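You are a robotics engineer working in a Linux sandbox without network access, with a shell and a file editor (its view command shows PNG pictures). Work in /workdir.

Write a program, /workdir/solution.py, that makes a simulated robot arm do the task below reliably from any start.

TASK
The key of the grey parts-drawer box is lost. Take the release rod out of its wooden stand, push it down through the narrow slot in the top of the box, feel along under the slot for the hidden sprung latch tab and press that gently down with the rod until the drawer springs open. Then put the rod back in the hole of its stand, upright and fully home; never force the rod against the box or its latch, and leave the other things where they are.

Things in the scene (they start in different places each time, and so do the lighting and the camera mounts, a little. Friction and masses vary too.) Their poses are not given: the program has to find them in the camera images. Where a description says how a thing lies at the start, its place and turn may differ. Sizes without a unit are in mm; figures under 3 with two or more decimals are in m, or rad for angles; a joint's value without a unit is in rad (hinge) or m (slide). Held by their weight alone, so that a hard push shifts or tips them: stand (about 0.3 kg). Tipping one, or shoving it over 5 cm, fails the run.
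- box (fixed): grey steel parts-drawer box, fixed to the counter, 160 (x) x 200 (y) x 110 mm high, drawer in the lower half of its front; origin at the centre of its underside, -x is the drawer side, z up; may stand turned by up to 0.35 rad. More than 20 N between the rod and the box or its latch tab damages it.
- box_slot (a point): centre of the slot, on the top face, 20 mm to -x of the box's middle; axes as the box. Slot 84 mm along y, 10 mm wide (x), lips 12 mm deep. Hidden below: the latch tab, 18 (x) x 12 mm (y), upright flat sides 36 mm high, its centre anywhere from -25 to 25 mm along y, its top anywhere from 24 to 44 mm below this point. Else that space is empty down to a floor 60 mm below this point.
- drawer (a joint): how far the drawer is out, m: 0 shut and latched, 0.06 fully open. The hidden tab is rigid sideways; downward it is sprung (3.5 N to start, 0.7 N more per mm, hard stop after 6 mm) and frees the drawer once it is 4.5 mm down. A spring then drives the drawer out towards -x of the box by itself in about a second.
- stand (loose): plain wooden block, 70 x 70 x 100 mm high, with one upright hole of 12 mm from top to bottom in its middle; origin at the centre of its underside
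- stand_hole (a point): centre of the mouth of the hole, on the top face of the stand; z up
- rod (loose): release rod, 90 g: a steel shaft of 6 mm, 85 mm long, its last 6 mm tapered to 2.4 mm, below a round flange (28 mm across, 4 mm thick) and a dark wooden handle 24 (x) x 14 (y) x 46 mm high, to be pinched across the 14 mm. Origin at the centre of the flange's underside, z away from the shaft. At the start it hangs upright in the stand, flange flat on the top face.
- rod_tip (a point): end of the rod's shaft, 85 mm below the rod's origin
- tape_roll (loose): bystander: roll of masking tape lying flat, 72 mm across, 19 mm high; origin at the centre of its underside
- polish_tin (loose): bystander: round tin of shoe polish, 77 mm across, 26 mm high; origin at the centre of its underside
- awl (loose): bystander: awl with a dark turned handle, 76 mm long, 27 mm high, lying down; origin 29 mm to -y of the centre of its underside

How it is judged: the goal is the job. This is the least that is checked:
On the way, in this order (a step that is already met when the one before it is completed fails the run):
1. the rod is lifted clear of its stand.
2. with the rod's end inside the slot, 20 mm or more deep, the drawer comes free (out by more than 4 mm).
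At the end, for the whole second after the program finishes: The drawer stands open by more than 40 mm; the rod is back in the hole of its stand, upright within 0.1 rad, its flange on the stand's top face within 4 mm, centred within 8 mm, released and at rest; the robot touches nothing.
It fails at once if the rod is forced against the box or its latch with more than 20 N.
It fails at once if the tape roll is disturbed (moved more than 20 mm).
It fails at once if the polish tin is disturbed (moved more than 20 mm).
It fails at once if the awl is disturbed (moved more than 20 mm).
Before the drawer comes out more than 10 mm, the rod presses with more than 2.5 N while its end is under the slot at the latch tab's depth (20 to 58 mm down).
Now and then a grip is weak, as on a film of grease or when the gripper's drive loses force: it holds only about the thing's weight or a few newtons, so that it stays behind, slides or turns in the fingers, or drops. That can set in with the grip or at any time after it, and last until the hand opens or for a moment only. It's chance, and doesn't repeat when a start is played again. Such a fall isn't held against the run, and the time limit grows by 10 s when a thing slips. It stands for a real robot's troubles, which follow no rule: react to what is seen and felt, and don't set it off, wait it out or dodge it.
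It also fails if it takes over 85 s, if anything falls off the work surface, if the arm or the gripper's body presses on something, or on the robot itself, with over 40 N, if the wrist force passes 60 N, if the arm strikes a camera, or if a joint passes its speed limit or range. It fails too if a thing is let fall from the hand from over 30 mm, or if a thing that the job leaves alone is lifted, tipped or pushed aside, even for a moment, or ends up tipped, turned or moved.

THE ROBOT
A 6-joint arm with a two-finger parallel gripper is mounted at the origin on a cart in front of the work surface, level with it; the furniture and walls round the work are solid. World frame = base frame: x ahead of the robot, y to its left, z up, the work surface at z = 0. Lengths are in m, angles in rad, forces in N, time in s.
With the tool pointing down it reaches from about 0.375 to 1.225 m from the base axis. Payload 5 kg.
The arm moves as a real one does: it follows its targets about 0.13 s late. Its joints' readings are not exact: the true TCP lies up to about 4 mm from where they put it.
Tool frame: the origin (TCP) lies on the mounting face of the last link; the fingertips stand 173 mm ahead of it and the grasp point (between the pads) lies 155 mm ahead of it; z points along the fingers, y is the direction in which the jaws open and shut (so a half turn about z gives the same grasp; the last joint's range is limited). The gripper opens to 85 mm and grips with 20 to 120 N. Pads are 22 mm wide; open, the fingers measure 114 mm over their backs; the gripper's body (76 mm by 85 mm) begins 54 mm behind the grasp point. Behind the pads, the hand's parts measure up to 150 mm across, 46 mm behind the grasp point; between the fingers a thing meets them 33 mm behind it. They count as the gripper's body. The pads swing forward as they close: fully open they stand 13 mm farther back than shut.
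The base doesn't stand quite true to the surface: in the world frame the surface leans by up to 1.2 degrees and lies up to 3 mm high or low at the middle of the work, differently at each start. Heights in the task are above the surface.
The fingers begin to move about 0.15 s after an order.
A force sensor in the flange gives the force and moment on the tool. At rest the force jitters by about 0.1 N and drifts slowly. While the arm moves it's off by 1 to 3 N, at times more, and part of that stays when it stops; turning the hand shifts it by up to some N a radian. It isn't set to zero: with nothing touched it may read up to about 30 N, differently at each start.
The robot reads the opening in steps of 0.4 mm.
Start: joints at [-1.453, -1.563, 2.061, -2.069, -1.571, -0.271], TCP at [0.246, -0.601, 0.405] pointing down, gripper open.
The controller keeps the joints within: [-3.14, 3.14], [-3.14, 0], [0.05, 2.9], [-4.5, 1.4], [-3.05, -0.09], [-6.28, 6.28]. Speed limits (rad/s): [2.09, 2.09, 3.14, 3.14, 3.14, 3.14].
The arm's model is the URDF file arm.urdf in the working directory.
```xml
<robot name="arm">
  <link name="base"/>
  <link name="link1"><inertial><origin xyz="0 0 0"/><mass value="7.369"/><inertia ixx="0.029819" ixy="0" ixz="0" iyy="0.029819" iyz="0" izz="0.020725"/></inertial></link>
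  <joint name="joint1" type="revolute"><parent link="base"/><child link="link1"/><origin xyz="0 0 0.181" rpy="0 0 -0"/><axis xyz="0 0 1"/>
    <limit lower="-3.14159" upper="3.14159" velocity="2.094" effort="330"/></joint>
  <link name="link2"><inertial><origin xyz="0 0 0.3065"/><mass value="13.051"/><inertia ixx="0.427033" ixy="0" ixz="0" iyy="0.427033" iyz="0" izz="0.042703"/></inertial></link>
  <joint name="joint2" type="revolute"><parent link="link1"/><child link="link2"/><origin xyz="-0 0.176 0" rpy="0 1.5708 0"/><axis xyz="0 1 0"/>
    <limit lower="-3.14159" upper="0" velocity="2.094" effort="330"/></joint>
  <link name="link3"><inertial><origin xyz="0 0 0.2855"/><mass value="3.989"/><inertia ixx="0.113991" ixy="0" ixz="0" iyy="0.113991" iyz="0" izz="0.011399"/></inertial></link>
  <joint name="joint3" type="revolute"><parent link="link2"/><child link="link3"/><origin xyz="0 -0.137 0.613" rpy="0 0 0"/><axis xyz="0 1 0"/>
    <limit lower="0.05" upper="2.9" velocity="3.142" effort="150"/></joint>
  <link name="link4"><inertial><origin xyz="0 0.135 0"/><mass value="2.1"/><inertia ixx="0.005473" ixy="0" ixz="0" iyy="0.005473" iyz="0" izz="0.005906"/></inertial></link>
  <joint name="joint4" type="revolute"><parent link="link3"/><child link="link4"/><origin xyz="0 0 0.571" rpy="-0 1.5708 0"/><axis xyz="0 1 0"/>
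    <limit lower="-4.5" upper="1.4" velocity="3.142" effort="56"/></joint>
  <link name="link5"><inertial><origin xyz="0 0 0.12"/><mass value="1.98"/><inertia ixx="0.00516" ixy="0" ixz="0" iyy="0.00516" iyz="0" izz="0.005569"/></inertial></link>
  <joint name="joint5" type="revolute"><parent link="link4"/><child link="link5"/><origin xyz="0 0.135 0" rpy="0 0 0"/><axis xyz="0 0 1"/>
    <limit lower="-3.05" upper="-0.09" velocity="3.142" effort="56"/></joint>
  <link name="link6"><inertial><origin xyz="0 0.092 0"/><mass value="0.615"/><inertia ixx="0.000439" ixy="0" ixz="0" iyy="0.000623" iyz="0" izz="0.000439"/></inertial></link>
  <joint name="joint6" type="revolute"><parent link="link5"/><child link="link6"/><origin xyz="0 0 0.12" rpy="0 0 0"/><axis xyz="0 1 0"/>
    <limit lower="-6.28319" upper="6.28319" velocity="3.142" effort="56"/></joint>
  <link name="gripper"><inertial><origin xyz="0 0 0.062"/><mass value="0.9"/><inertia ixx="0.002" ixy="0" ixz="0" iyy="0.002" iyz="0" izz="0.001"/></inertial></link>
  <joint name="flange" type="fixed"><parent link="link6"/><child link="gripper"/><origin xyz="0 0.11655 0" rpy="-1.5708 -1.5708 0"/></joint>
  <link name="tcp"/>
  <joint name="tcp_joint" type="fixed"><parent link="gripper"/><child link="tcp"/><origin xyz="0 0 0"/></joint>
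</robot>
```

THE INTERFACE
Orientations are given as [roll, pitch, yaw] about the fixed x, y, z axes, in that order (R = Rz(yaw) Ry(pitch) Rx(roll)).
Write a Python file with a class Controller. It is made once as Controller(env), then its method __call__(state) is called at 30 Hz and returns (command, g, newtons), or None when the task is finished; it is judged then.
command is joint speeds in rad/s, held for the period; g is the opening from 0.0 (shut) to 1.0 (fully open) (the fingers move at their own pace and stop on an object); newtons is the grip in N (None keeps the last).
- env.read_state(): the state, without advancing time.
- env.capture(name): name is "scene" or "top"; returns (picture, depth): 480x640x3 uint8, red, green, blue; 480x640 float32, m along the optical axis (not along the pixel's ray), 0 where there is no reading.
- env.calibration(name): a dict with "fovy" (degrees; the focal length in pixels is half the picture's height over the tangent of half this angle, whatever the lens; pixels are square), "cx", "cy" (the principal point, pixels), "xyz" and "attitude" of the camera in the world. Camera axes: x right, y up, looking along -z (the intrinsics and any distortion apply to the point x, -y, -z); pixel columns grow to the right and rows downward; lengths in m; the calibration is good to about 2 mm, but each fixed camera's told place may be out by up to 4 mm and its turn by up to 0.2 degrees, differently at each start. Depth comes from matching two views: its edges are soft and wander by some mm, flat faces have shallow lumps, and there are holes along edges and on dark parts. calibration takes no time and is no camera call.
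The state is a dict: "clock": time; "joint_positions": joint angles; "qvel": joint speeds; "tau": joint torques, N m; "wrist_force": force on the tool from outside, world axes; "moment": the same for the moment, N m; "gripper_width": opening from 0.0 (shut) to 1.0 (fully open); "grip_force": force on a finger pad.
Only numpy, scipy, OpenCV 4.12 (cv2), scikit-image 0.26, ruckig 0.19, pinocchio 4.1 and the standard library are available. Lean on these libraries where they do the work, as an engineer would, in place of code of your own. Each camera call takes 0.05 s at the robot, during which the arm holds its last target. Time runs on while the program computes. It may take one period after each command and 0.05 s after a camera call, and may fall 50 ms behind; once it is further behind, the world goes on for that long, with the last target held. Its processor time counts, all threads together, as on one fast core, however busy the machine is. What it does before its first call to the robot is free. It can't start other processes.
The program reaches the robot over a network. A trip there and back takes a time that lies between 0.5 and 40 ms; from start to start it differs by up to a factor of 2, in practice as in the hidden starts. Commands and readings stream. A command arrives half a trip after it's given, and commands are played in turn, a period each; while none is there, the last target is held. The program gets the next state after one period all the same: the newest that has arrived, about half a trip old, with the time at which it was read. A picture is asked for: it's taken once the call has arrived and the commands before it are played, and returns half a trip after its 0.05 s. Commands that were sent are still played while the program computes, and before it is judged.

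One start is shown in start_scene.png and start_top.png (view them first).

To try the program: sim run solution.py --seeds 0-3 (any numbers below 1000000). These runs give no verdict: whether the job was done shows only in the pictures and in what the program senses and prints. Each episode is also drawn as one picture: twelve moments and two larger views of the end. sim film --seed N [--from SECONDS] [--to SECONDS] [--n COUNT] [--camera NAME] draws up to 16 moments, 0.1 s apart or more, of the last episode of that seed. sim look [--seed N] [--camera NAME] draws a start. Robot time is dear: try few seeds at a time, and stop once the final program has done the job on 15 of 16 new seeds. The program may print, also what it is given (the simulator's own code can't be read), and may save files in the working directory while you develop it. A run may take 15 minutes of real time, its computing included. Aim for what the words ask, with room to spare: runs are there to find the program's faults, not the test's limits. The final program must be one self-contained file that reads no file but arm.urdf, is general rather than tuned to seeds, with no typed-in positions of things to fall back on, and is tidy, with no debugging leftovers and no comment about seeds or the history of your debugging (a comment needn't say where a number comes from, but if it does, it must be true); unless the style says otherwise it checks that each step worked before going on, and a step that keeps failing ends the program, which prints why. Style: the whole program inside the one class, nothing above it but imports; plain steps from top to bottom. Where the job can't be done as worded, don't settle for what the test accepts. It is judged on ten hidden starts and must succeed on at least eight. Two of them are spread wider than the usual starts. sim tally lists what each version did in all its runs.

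View /workdir/start_scene.png

View /workdir/start_top.png

```bash
cd /workdir; ls -la; sim --help; sim run --help; sim look --help; sim film --help; nproc; python -V
```

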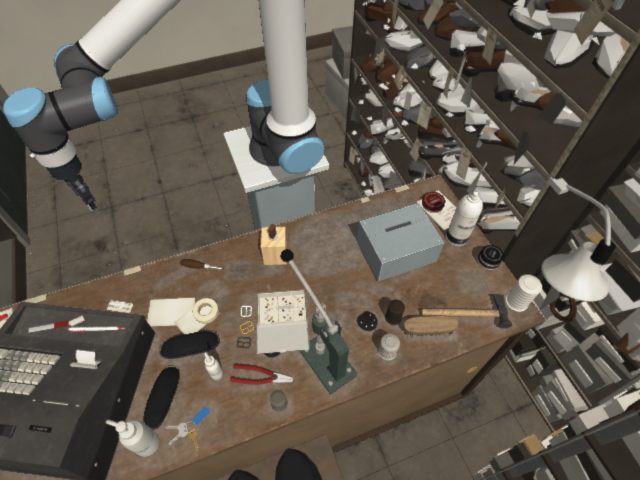

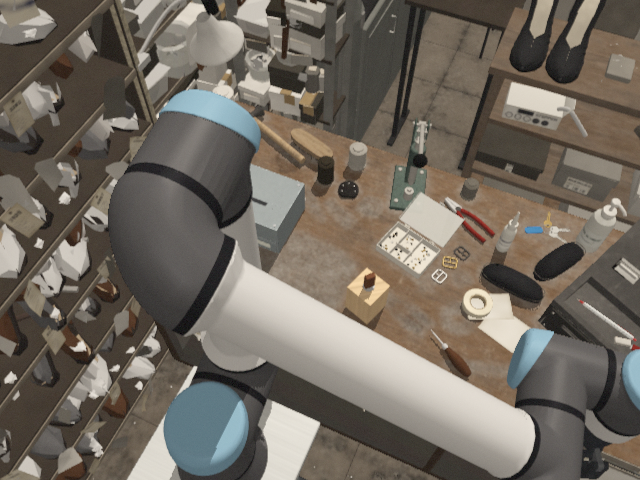

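```text
total 940
drwxr-xr-x  3 agent agent   4096 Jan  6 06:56 .
drwxr-xr-x 23 root  root    4096 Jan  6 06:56 ..
-rw-r--r--  1 agent agent   2856 Jan  1  1970 arm.urdf
drwxr-xr-x  2 agent agent   4096 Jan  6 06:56 pics
-rw-r--r--  1 agent agent 428196 Jan  1  1970 start_scene.png
-rw-r--r--  1 agent agent 514419 Jan  1  1970 start_top.png
usage: sim [-h] {run,look,film,tally} ...

positional arguments:
  {run,look,film,tally}

options:
  -h, --help            show this help message and exit
usage: sim run [-h] [--seeds SEEDS] [--film] program

positional arguments:
  program

options:
  -h, --help     show this help message and exit
  --seeds SEEDS
  --film
usage: sim look [-h] [--seed SEED] [--camera CAMERA]

options:
  -h, --help       show this help message and exit
  --seed SEED
  --camera CAMERA
usage: sim film [-h] [--seed SEED] [--from START] [--to STOP] [--n N]
                [--camera CAMERA]

options:
  -h, --help       show this help message and exit
  --seed SEED
  --from START
  --to STOP
  --n N
  --camera CAMERA
4
Python 3.13.15
```

```bash
cd /workdir; mkdir -p d; cat > probe.py <<'E'
import numpy as np, pickle, os, time
class Controller:
    def __init__(s, env):
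        s.env=env
        out={}
        for n in ('scene','top'):
            out[n]=dict(cal=env.calibration(n), fr=[env.capture(n) for _ in range(4)])
            print(n,out[n]['cal'])
        out['st']=env.read_state(); print(out['st'])
        i=len(os.listdir('/workdir/d'))
        pickle.dump(out,open('/workdir/d/p%d.pkl'%i,'wb'))
    def __call__(s,st): return None
E
sim run probe.py --seeds 0; ls d pics
```

```text
seed 0: ran (1.89 s)
  peaks (forces smoothed over 0.04 s; joint_speed as a share of its limit): {'wrist_N': 0.04, 'joint_speed': 0.0}
  printed:
    scene {'fovy': 55.70216709818035, 'cx': 318.37444236480025, 'cy': 237.37233946512734, 'xyz': array([ 1.23402022, -0.31470042,  1.19716331]), 'attitude': array([0.62438011, 0.00311766, 1.17810677])}
    top {'fovy': 43.55533673831974, 'cx': 323.3425688826934, 'cy': 239.05606800874213, 'xyz': array([-0.17573141, -0.2973357 ,  1.315433  ]), 'attitude': array([ 0.56271639,  0.00727685, -1.17094777])}
    {'clock': 0.5833, 'joint_positions': array([-1.45300321, -1.56328886,  2.06119481, -2.06880415, -1.570803  ,
           -0.27099936]), 'qvel': array([ 4.26063272e-04, -4.62931759e-04,  1.16355123e-04,  9.35388442e-05,
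            1.41226963e-03, -3.80666477e-05]), 'tau': array([-3.96977409e-01, -4.14297554e+01, -4.16172649e+01, -4.13346104e+00,
            5.28275590e-03, -5.03013948e-03]), 'wrist_force': array([ 2.87372442,  5.55863374, -9.26168169]), 'moment': array([ 0.17511172, -0.00776863,  0.04742701]), 'grip_force': 0.0, 'gripper_width': 1.0018149882903982}
1 run
d:
p0.pkl

pics:
```

```bash
cd /workdir; sim run probe.py --seeds 1-11 | grep -E "scene|top" | cut -c1-230; ls d pics; cat > v.py <<'E'
import pickle,numpy as np,cv2
from scipy.spatial.transform import Rotation as Ro
def cloud(cal,d):
    f=240/np.tan(np.radians(cal['fovy'])/2)
    u,v=np.meshgrid(np.arange(640),np.arange(480))
    P=np.stack([(u-cal['cx'])/f*d,-(v-cal['cy'])/f*d,-d],-1)
    return P@Ro.from_euler('xyz',cal['attitude']).as_matrix().T+cal['xyz']
def load(i): return pickle.load(open(f'd/p{i}.pkl','rb'))
if __name__=='__main__':
    for n in ('scene','top'):
        ims=[load(i)[n]['fr'][0][0][:,:,::-1] for i in range(12)]
        ims=[im[120:400,140:560] if n=='scene' else im[80:360,130:550] for im in ims]
        cv2.imwrite(f'pics/all_{n}.png',np.vstack([np.hstack(ims[j*4:j*4+4]) for j in range(3)]))
E
python v.py
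```

View /workdir/pics/all_scene.png

View /workdir/pics/all_top.png

```text
    scene {'fovy': 55.70216709818035, 'cx': 318.37444236480025, 'cy': 237.37233946512734, 'xyz': array([ 1.26873205, -0.28223987,  1.19063307]), 'attitude': array([0.61448081, 0.0058352 , 1.17858948])}
    top {'fovy': 43.55533673831974, 'cx': 323.3425688826934, 'cy': 239.05606800874213, 'xyz': array([-0.15210074, -0.29267835,  1.32430292]), 'attitude': array([ 0.52222236,  0.01747906, -1.18865029])}
    scene {'fovy': 55.70216709818035, 'cx': 318.37444236480025, 'cy': 237.37233946512734, 'xyz': array([ 1.22532717, -0.32002137,  1.20632323]), 'attitude': array([ 0.60307206, -0.02145185,  1.20245058])}
    top {'fovy': 43.55533673831974, 'cx': 323.3425688826934, 'cy': 239.05606800874213, 'xyz': array([-0.19411964, -0.31922497,  1.33209172]), 'attitude': array([ 0.55768025,  0.02745615, -1.19252197])}
    scene {'fovy': 55.70216709818035, 'cx': 318.37444236480025, 'cy': 237.37233946512734, 'xyz': array([ 1.214306  , -0.2990507 ,  1.22282316]), 'attitude': array([ 0.59565246, -0.02439074,  1.19720847])}
    top {'fovy': 43.55533673831974, 'cx': 323.3425688826934, 'cy': 239.05606800874213, 'xyz': array([-0.20025585, -0.30887456,  1.31664103]), 'attitude': array([ 0.56509637,  0.00273364, -1.16160732])}
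    scene {'fovy': 55.70216709818035, 'cx': 318.37444236480025, 'cy': 237.37233946512734, 'xyz': array([ 1.2595331 , -0.27631523,  1.21792516]), 'attitude': array([0.60225168, 0.00508999, 1.21433206])}
    top {'fovy': 43.55533673831974, 'cx': 323.3425688826934, 'cy': 239.05606800874213, 'xyz': array([-0.15669488, -0.29098219,  1.32231557]), 'attitude': array([ 0.54411266,  0.01652016, -1.21577405])}
    scene {'fovy': 55.70216709818035, 'cx': 318.37444236480025, 'cy': 237.37233946512734, 'xyz': array([ 1.2399928 , -0.29553436,  1.19424092]), 'attitude': array([ 0.61181604, -0.0065146 ,  1.17563881])}
    top {'fovy': 43.55533673831974, 'cx': 323.3425688826934, 'cy': 239.05606800874213, 'xyz': array([-0.19786722, -0.31805034,  1.33389598]), 'attitude': array([ 0.56614194,  0.0254488 , -1.19950363])}
    scene {'fovy': 55.70216709818035, 'cx': 318.37444236480025, 'cy': 237.37233946512734, 'xyz': array([ 1.26824824, -0.27940555,  1.2146705 ]), 'attitude': array([0.61793089, 0.01401604, 1.18691931])}
    top {'fovy': 43.55533673831974, 'cx': 323.3425688826934, 'cy': 239.05606800874213, 'xyz': array([-0.17052731, -0.31897928,  1.35046025]), 'attitude': array([ 0.53230687, -0.00363349, -1.13641271])}
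    scene {'fovy': 55.70216709818035, 'cx': 318.37444236480025, 'cy': 237.37233946512734, 'xyz': array([ 1.20898386, -0.31579303,  1.19934273]), 'attitude': array([ 0.60041235, -0.01164813,  1.17591116])}
    top {'fovy': 43.55533673831974, 'cx': 323.3425688826934, 'cy': 239.05606800874213, 'xyz': array([-0.18433784, -0.30531953,  1.2991526 ]), 'attitude': array([ 0.55664784,  0.02135593, -1.21534941])}
    scene {'fovy': 55.70216709818035, 'cx': 318.37444236480025, 'cy': 237.37233946512734, 'xyz': array([ 1.22605957, -0.28106048,  1.21495354]), 'attitude': array([ 0.58544707, -0.00475065,  1.19545768])}
    top {'fovy': 43.55533673831974, 'cx': 323.3425688826934, 'cy': 239.05606800874213, 'xyz': array([-0.19017764, -0.28545479,  1.33479938]), 'attitude': array([ 0.55236402,  0.01664865, -1.22836503])}
    scene {'fovy': 55.70216709818035, 'cx': 318.37444236480025, 'cy': 237.37233946512734, 'xyz': array([ 1.24743329, -0.26172365,  1.19109078]), 'attitude': array([0.62667283, 0.00970868, 1.24241   ])}
    top {'fovy': 43.55533673831974, 'cx': 323.3425688826934, 'cy': 239.05606800874213, 'xyz': array([-0.18399686, -0.29140606,  1.34660785]), 'attitude': array([ 0.55309822, -0.00820929, -1.14728053])}
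    scene {'fovy': 55.70216709818035, 'cx': 318.37444236480025, 'cy': 237.37233946512734, 'xyz': array([ 1.23667368, -0.29105879,  1.18729872]), 'attitude': array([ 0.60454867, -0.0207106 ,  1.2109134 ])}
    top {'fovy': 43.55533673831974, 'cx': 323.3425688826934, 'cy': 239.05606800874213, 'xyz': array([-0.16758758, -0.30782647,  1.35149484]), 'attitude': array([ 0.53744468,  0.02954164, -1.22266652])}
    scene {'fovy': 55.70216709818035, 'cx': 318.37444236480025, 'cy': 237.37233946512734, 'xyz': array([ 1.21177111, -0.27012687,  1.22507667]), 'attitude': array([ 0.5890762 , -0.00717849,  1.19863922])}
    top {'fovy': 43.55533673831974, 'cx': 323.3425688826934, 'cy': 239.05606800874213, 'xyz': array([-0.20652496, -0.28794763,  1.30351529]), 'attitude': array([ 0.57403628, -0.01355978, -1.1752267 ])}
d:
p0.pkl
p1.pkl
p10.pkl
p11.pkl
p2.pkl
p3.pkl
p4.pkl
p5.pkl
p6.pkl
p7.pkl
p8.pkl
p9.pkl

pics:
```

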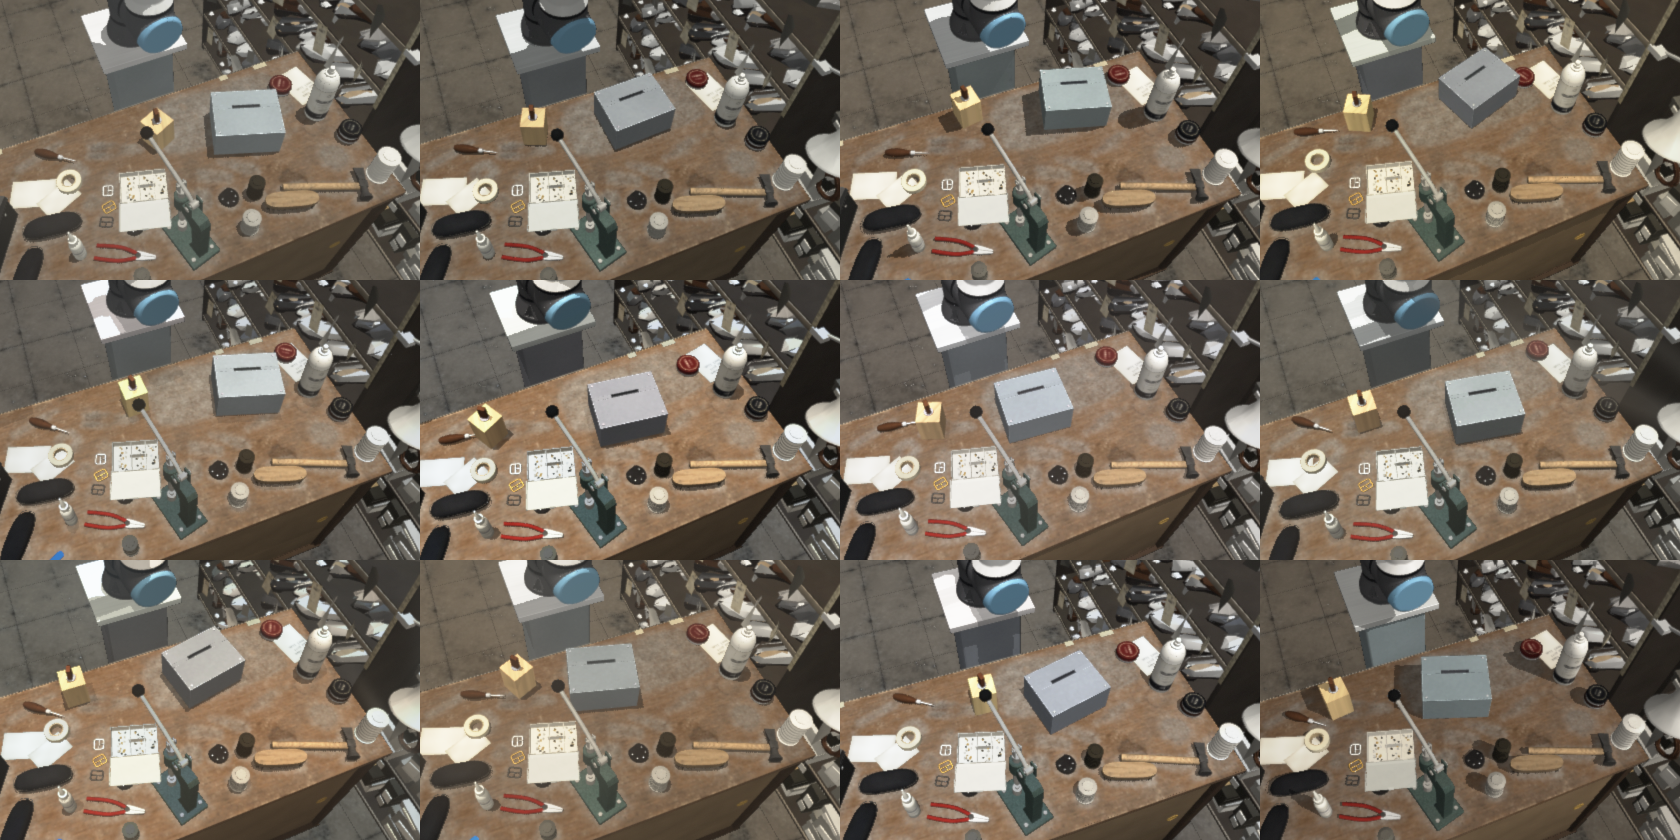

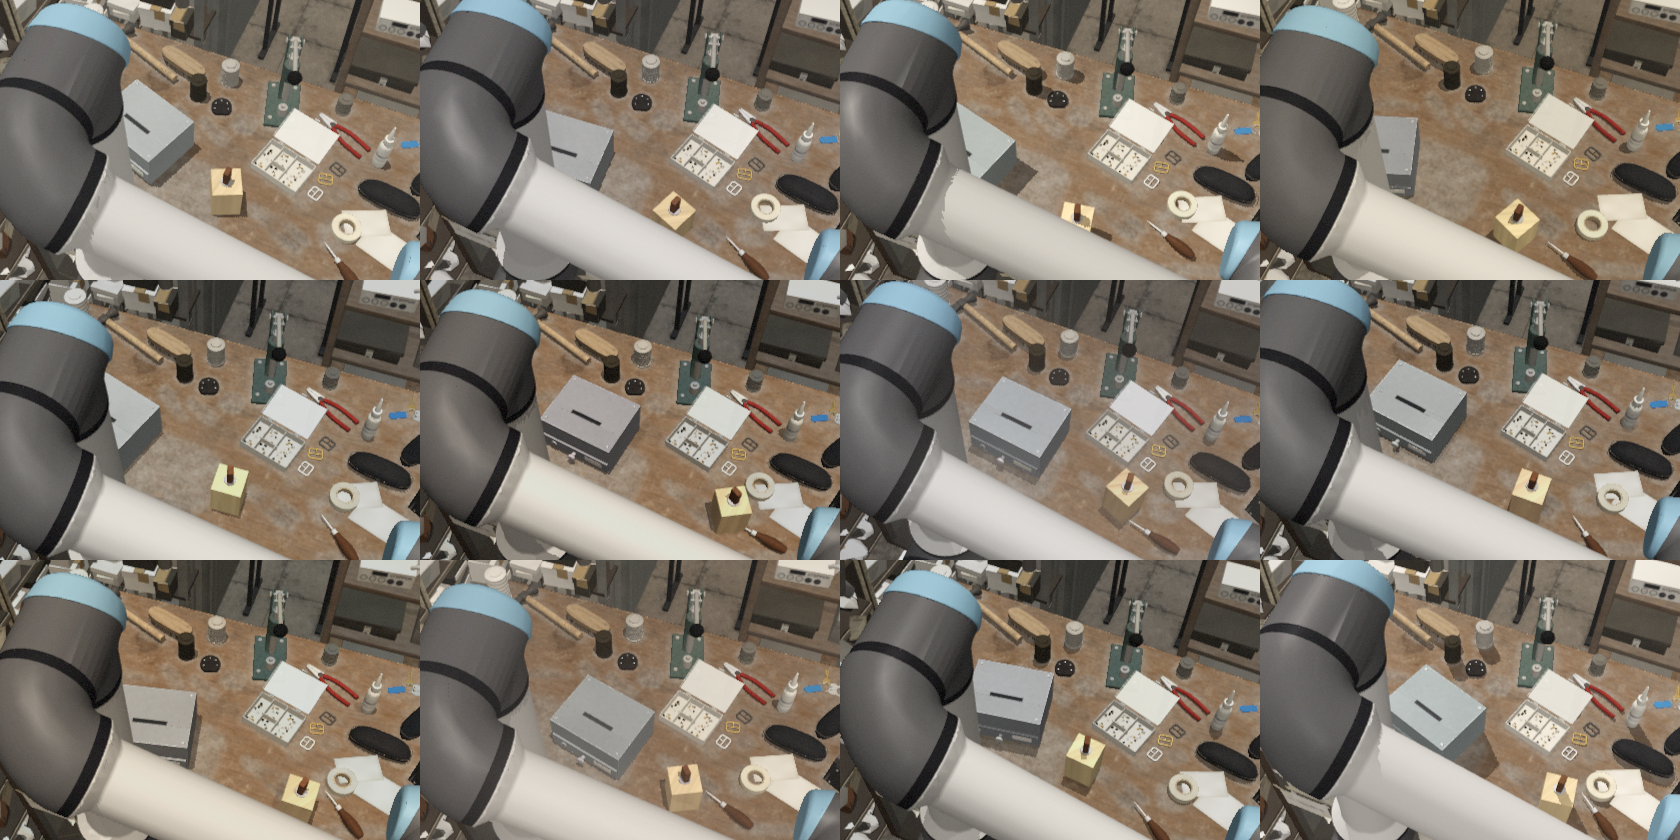

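```bash
cd /workdir; cat > v2.py <<'E'
from v import *
import matplotlib; matplotlib.use('Agg')
import matplotlib.pyplot as plt
fig,ax=plt.subplots(2,2,figsize=(18,14))
for k,i in enumerate((0,5)):
  D=load(i)
  for j,n in enumerate(('scene','top')):
    d=D[n]['fr'][0][1];P=cloud(D[n]['cal'],d)[d>0]
    m=(P[:,2]>-.05)&(P[:,2]<.6)&(P[:,0]>0.1)&(P[:,0]<1.3)&(abs(P[:,1])<.9)
    P=P[m];P=P[np.argsort(P[:,2])]
    s=ax[k,j].scatter(P[:,0],P[:,1],c=P[:,2],s=2,cmap='turbo',vmin=-.02,vmax=.4);ax[k,j].set_aspect(1);plt.colorbar(s)
plt.tight_layout();plt.savefig('pics/h.png',dpi=90)
E
python v2.py; python -c "import matplotlib"
```

View /workdir/pics/h.png

```text
Traceback (most recent call last):
  File "/workdir/v2.py", line 2, in <module>
    import matplotlib; matplotlib.use('Agg')
    ^^^^^^^^^^^^^^^^^
ModuleNotFoundError: No module named 'matplotlib'
Traceback (most recent call last):
  File "<string>", line 1, in <module>
    import matplotlib
ModuleNotFoundError: No module named 'matplotlib'
```

```text
The path /workdir/pics/h.png does not exist. Please provide a valid path.
```

```bash
cd /workdir; cat > v2.py <<'E'
from v import *
rows=[]
for k,i in enumerate((0,5)):
  D=load(i);r=[]
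  for j,n in enumerate(('scene','top')):
    d=D[n]['fr'][0][1];P=cloud(D[n]['cal'],d)[d>0]
    m=(P[:,2]>-.05)&(P[:,2]<.6)&(P[:,0]>0.1)&(P[:,0]<1.3)&(abs(P[:,1])<.9)
    P=P[m];P=P[np.argsort(P[:,2])]
    im=np.zeros((600,900,3),np.uint8)
    c=cv2.applyColorMap(np.clip((P[:,2]+.02)/.42*255,0,255).astype(np.uint8)[:,None],cv2.COLORMAP_TURBO)[:,0]
    a=((1.3-P[:,0])*500).astype(int);b=((.9-P[:,1])*500).astype(int)
    for da in(0,1):
      for db in (0,1): im[np.clip(a+da,0,599),np.clip(b+db,0,899)]=c
    for x in np.arange(.2,1.3,.2): cv2.putText(im,'%.1f'%x,(0,int((1.3-x)*500)),0,.4,(255,255,255))
    for y in np.arange(-.8,.9,.2): cv2.putText(im,'|%.1f'%y,(int((.9-y)*500),595),0,.4,(255,255,255))
    r.append(im)
  rows.append(np.hstack(r))
cv2.imwrite('pics/h.png',np.vstack(rows))
# zooms
def proj(cal,p):
    f=240/np.tan(np.radians(cal['fovy'])/2)
    q=(p-cal['xyz'])@Ro.from_euler('xyz',cal['attitude']).as_matrix()
    return np.array([cal['cx']+f*q[0]/-q[2],cal['cy']-f*q[1]/-q[2]])
rows=[]
for i,n,(u,v) in ((0,'scene',(297,245)),(0,'top',(357,265)),(5,'scene',(205,258)),(5,'top',(442,298)),(10,'scene',(283,248))):
    r=[]
    for fr in load(i)[n]['fr'][:2]:
        im,d=fr;P=cloud(load(i)[n]['cal'],d)
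        s=np.s_[v-28:v+28,u-28:u+28]
        c=cv2.applyColorMap(np.clip((P[...,2]-.06)/.11*255,0,255).astype(np.uint8),cv2.COLORMAP_TURBO);c[d==0]=0
        r+=[cv2.resize(x[s],None,fx=6,fy=6,interpolation=0) for x in (im[:,:,::-1],c)]
    rows.append(np.vstack(r))
cv2.imwrite('pics/z.png',np.hstack(rows))
E
python v2.py
```

View /workdir/pics/h.png

View /workdir/pics/z.png

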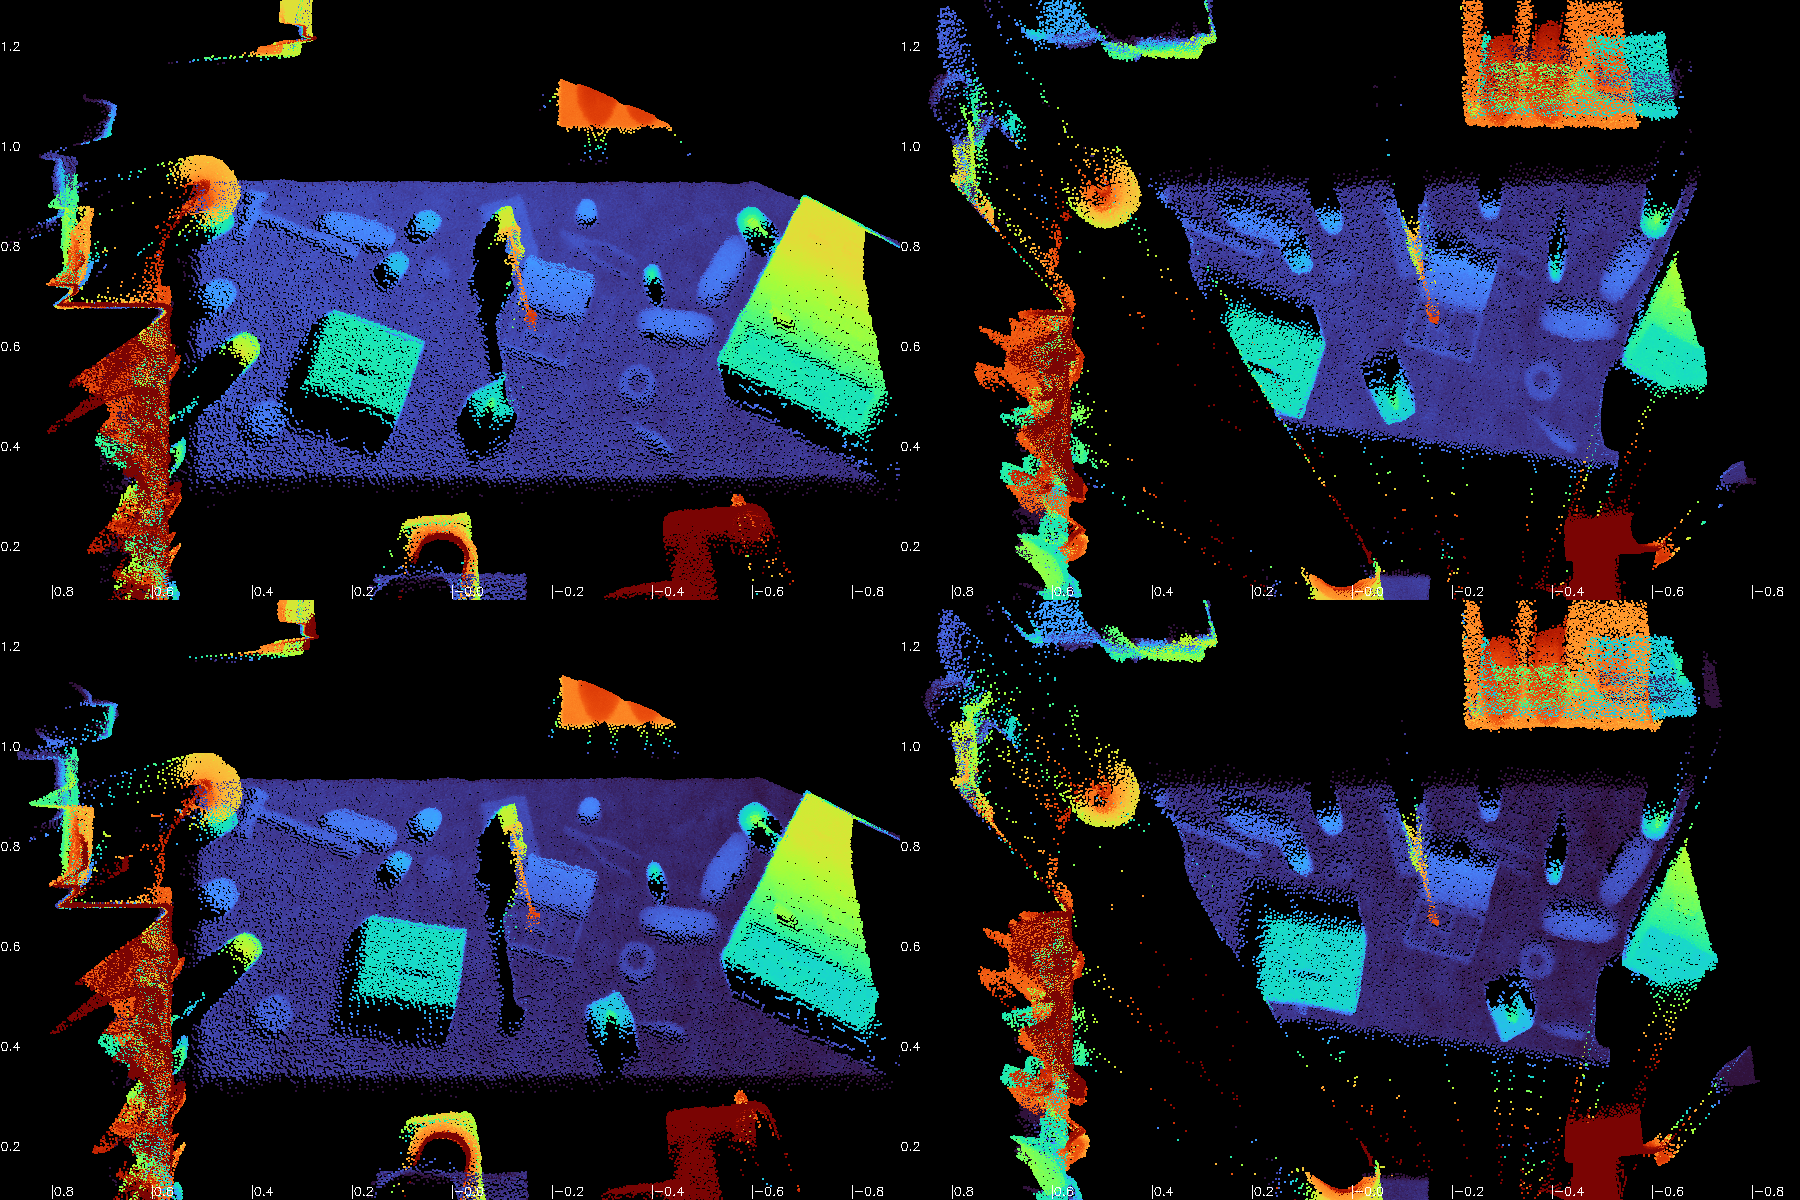

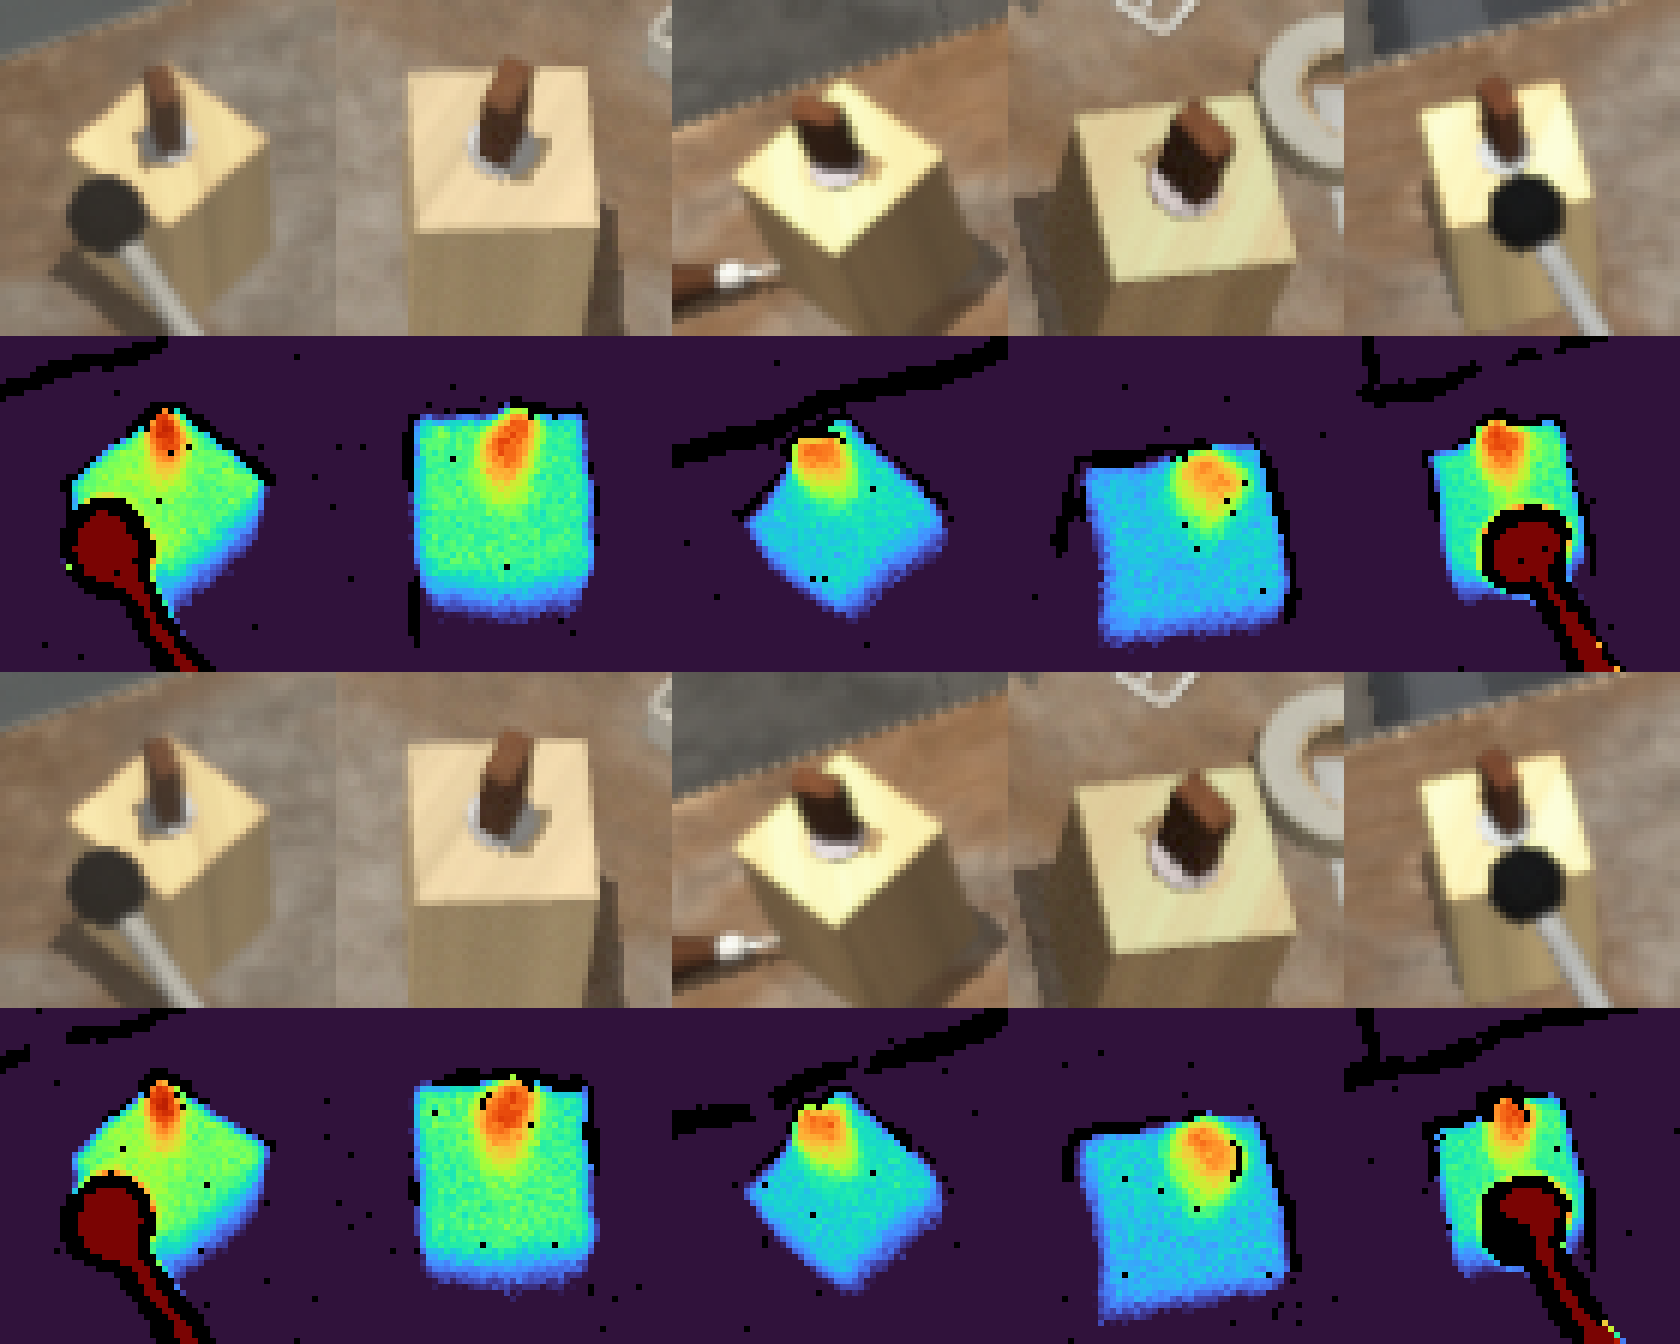

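```bash
cd /workdir; cat > per.py <<'E'
import cv2, numpy as np
from scipy import ndimage, optimize
from scipy.spatial.transform import Rotation
from types import SimpleNamespace
class P:
    def look(self,name,count=2):
        cal=self.env.calibration(name)
        frames=[self.env.capture(name) for _ in range(count)]
        depths=np.array([f[1] for f in frames])
        depth=np.where((depths>0).all(0),depths.mean(0),np.nan)
        v=SimpleNamespace(name=name,image=np.mean([f[0] for f in frames],0,dtype=np.float32),depth=depth,
            focal=240/np.tan(np.radians(cal['fovy'])/2),centre=np.array([cal['cx'],cal['cy']]),
            eye=np.array(cal['xyz']),axes=Rotation.from_euler('xyz',cal['attitude']).as_matrix()*[1,-1,-1])
        rows,cols=np.indices(depth.shape)
        rays=np.dstack([(cols-cal['cx'])/v.focal,(rows-cal['cy'])/v.focal,np.ones(depth.shape)])
        v.cloud=(rays*depth[...,None])@v.axes.T+v.eye
        return v
    def plane(self,v):
        p=v.cloud[::3,::3].reshape(-1,3)
        p=p[(abs(p[:,2])<.03)&(p[:,0]>.3)&(np.hypot(p[:,0],p[:,1])<1.0)]
        A=np.c_[p[:,:2],np.ones(len(p))];keep=np.ones(len(p),bool)
        for tol in (.012,.008,.005,.003,.003,.003):
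            c=np.linalg.lstsq(A[keep],p[keep,2],rcond=None)[0];keep=abs(A@c-p[:,2])<tol
        return c
    def project(self,v,p):
        c=(p-v.eye)@v.axes
        return v.centre+v.focal*c[...,:2]/c[...,2:]
E
cat > t1.py <<'E'
from per import *
from v import load
class Env:
    def __init__(s,i): s.D=load(i);s.k=0
    def calibration(s,n): return s.D[n]['cal']
    def capture(s,n): s.k+=1; return s.D[n]['fr'][s.k%4]
if __name__=='__main__':
  np.set_printoptions(precision=4,suppress=True,linewidth=200)
  for i in range(12):
    p=P();p.env=Env(i)
    for n in('scene','top'):
        v=p.look(n);c=p.plane(v)
        h=v.cloud[...,2]-v.cloud[...,:2]@c[:2]-c[2]
        s=''
        for H in (.11,.1):
          m=(abs(h-H)<.006)&(v.cloud[...,0]>.3)&(v.cloud[...,0]<.75)&(abs(v.cloud[...,1])<.5)
          lab,k=ndimage.label(ndimage.binary_opening(m,iterations=2))
          for j in range(1,k+1):
            q=v.cloud[lab==j]
            if len(q)<100: continue
            r=cv2.minAreaRect(q[:,:2].astype(np.float32)*1000)
            s+=' | %.2f (%.0f %.0f) %.0fx%.0f a%.0f h%.1f'%(H,*r[0],*r[1],r[2],np.median(h[lab==j])*1000)
        print(i,n[:3],np.degrees(c[:2]),'z%.1f'%(1000*(c@[.55,0,1])),s)
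E
python t1.py
```

```text
0 sce [-0.1623  0.8425] z10.5  | 0.11 (577 172) 197x160 a71 h109.3 | 0.10 (512 -70) 37x70 a43 h99.3
0 top [-0.0717  0.5989] z4.2  | 0.11 (576 169) 200x158 a71 h109.6 | 0.10 (493 -89) 66x61 a27 h99.9
1 sce [1.2422 0.1856] z-4.4  | 0.11 (499 128) 156x201 a4 h109.7 | 0.10 (445 -179) 62x67 a70 h99.1
1 top [1.0602 0.0322] z-4.3  | 0.11 (498 108) 154x160 a4 h110.5 | 0.10 (433 -178) 68x67 a71 h99.4
2 sce [0.1662 0.9694] z-3.1  | 0.11 (485 177) 195x159 a73 h109.0 | 0.10 (396 -154) 65x57 a7 h99.6
2 top [0.2956 0.8705] z3.6  | 0.11 (492 147) 160x124 a74 h108.6 | 0.10 (406 -172) 43x21 a7 h100.0
3 sce [-0.9147  0.0795] z-2.4  | 0.11 (468 180) 159x200 a20 h109.9 | 0.10 (417 -202) 65x62 a61 h99.2
3 top [-0.9606  0.0004] z-3.2  | 0.11 (474 132) 157x92 a18 h109.6 | 0.10 (402 -197) 69x66 a61 h99.7
4 sce [-0.7818 -0.2534] z2.3  | 0.11 (537 214) 198x167 a74 h109.8 | 0.10 (461 -133) 73x63 a2 h100.4
4 top [-0.714  -0.2949] z-3.4  | 0.11 (566 155) 202x105 a34 h109.9 | 0.10 (453 -131) 69x65 a3 h99.3
5 sce [-0.0447  0.9215] z-0.5  | 0.11 (576 78) 197x162 a80 h109.8 | 0.10 (475 -321) 62x63 a28 h99.0
5 top [-0.1447  1.0232] z-4.6  | 0.11 (569 75) 196x160 a82 h109.5 | 0.10 (463 -324) 64x68 a25 h99.1
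6 sce [-0.6787  0.1412] z1.9  | 0.11 (545 41) 196x160 a85 h109.8 | 0.10 (476 -264) 70x65 a73 h100.1
6 top [-0.8181  0.1047] z-0.8  | 0.11 (540 41) 201x161 a84 h109.3 | 0.10 (472 -265) 57x65 a67 h99.3
7 sce [0.5168 0.9757] z1.5  | 0.11 (576 103) 197x162 a77 h109.4 | 0.10 (451 -228) 61x68 a88 h99.8
7 top [0.7983 0.9727] z5.2  | 0.11 (572 102) 194x161 a81 h109.9 | 0.10 (446 -229) 66x69 a89 h101.2
8 sce [-0.1942 -0.1526] z-4.6  | 0.11 (500 89) 160x198 a12 h109.4 | 0.10 (435 -301) 54x65 a4 h99.9
8 top [-0.4443 -0.1074] z-0.4  | 0.11 (494 71) 164x163 a16 h109.6 | 0.10 (417 -303) 64x70 a84 h98.3
9 sce [-0.7754  0.5316] z6.6  | 0.11 (523 11) 192x158 a77 h109.0 | 0.10 (434 -224) 63x64 a24 h100.4
9 top [-0.8247  0.6097] z2.6  | 0.11 (513 7) 198x158 a74 h109.1 | 0.10 (421 -227) 66x64 a29 h98.9
10 sce [-0.7111 -0.2709] z0.0  | 0.11 (564 107) 159x196 a11 h109.6
10 top [-0.7468 -0.4073] z-2.8  | 0.11 (567 105) 162x192 a12 h109.1 | 0.10 (493 -132) 62x68 a87 h99.4
11 sce [ 0.3095 -0.4338] z0.1  | 0.11 (535 55) 196x164 a71 h109.6 | 0.10 (447 -291) 68x63 a7 h99.0
11 top [ 0.2633 -0.4363] z-3.3  | 0.11 (528 53) 197x160 a71 h109.3 | 0.10 (438 -290) 74x62 a10 h99.7
```

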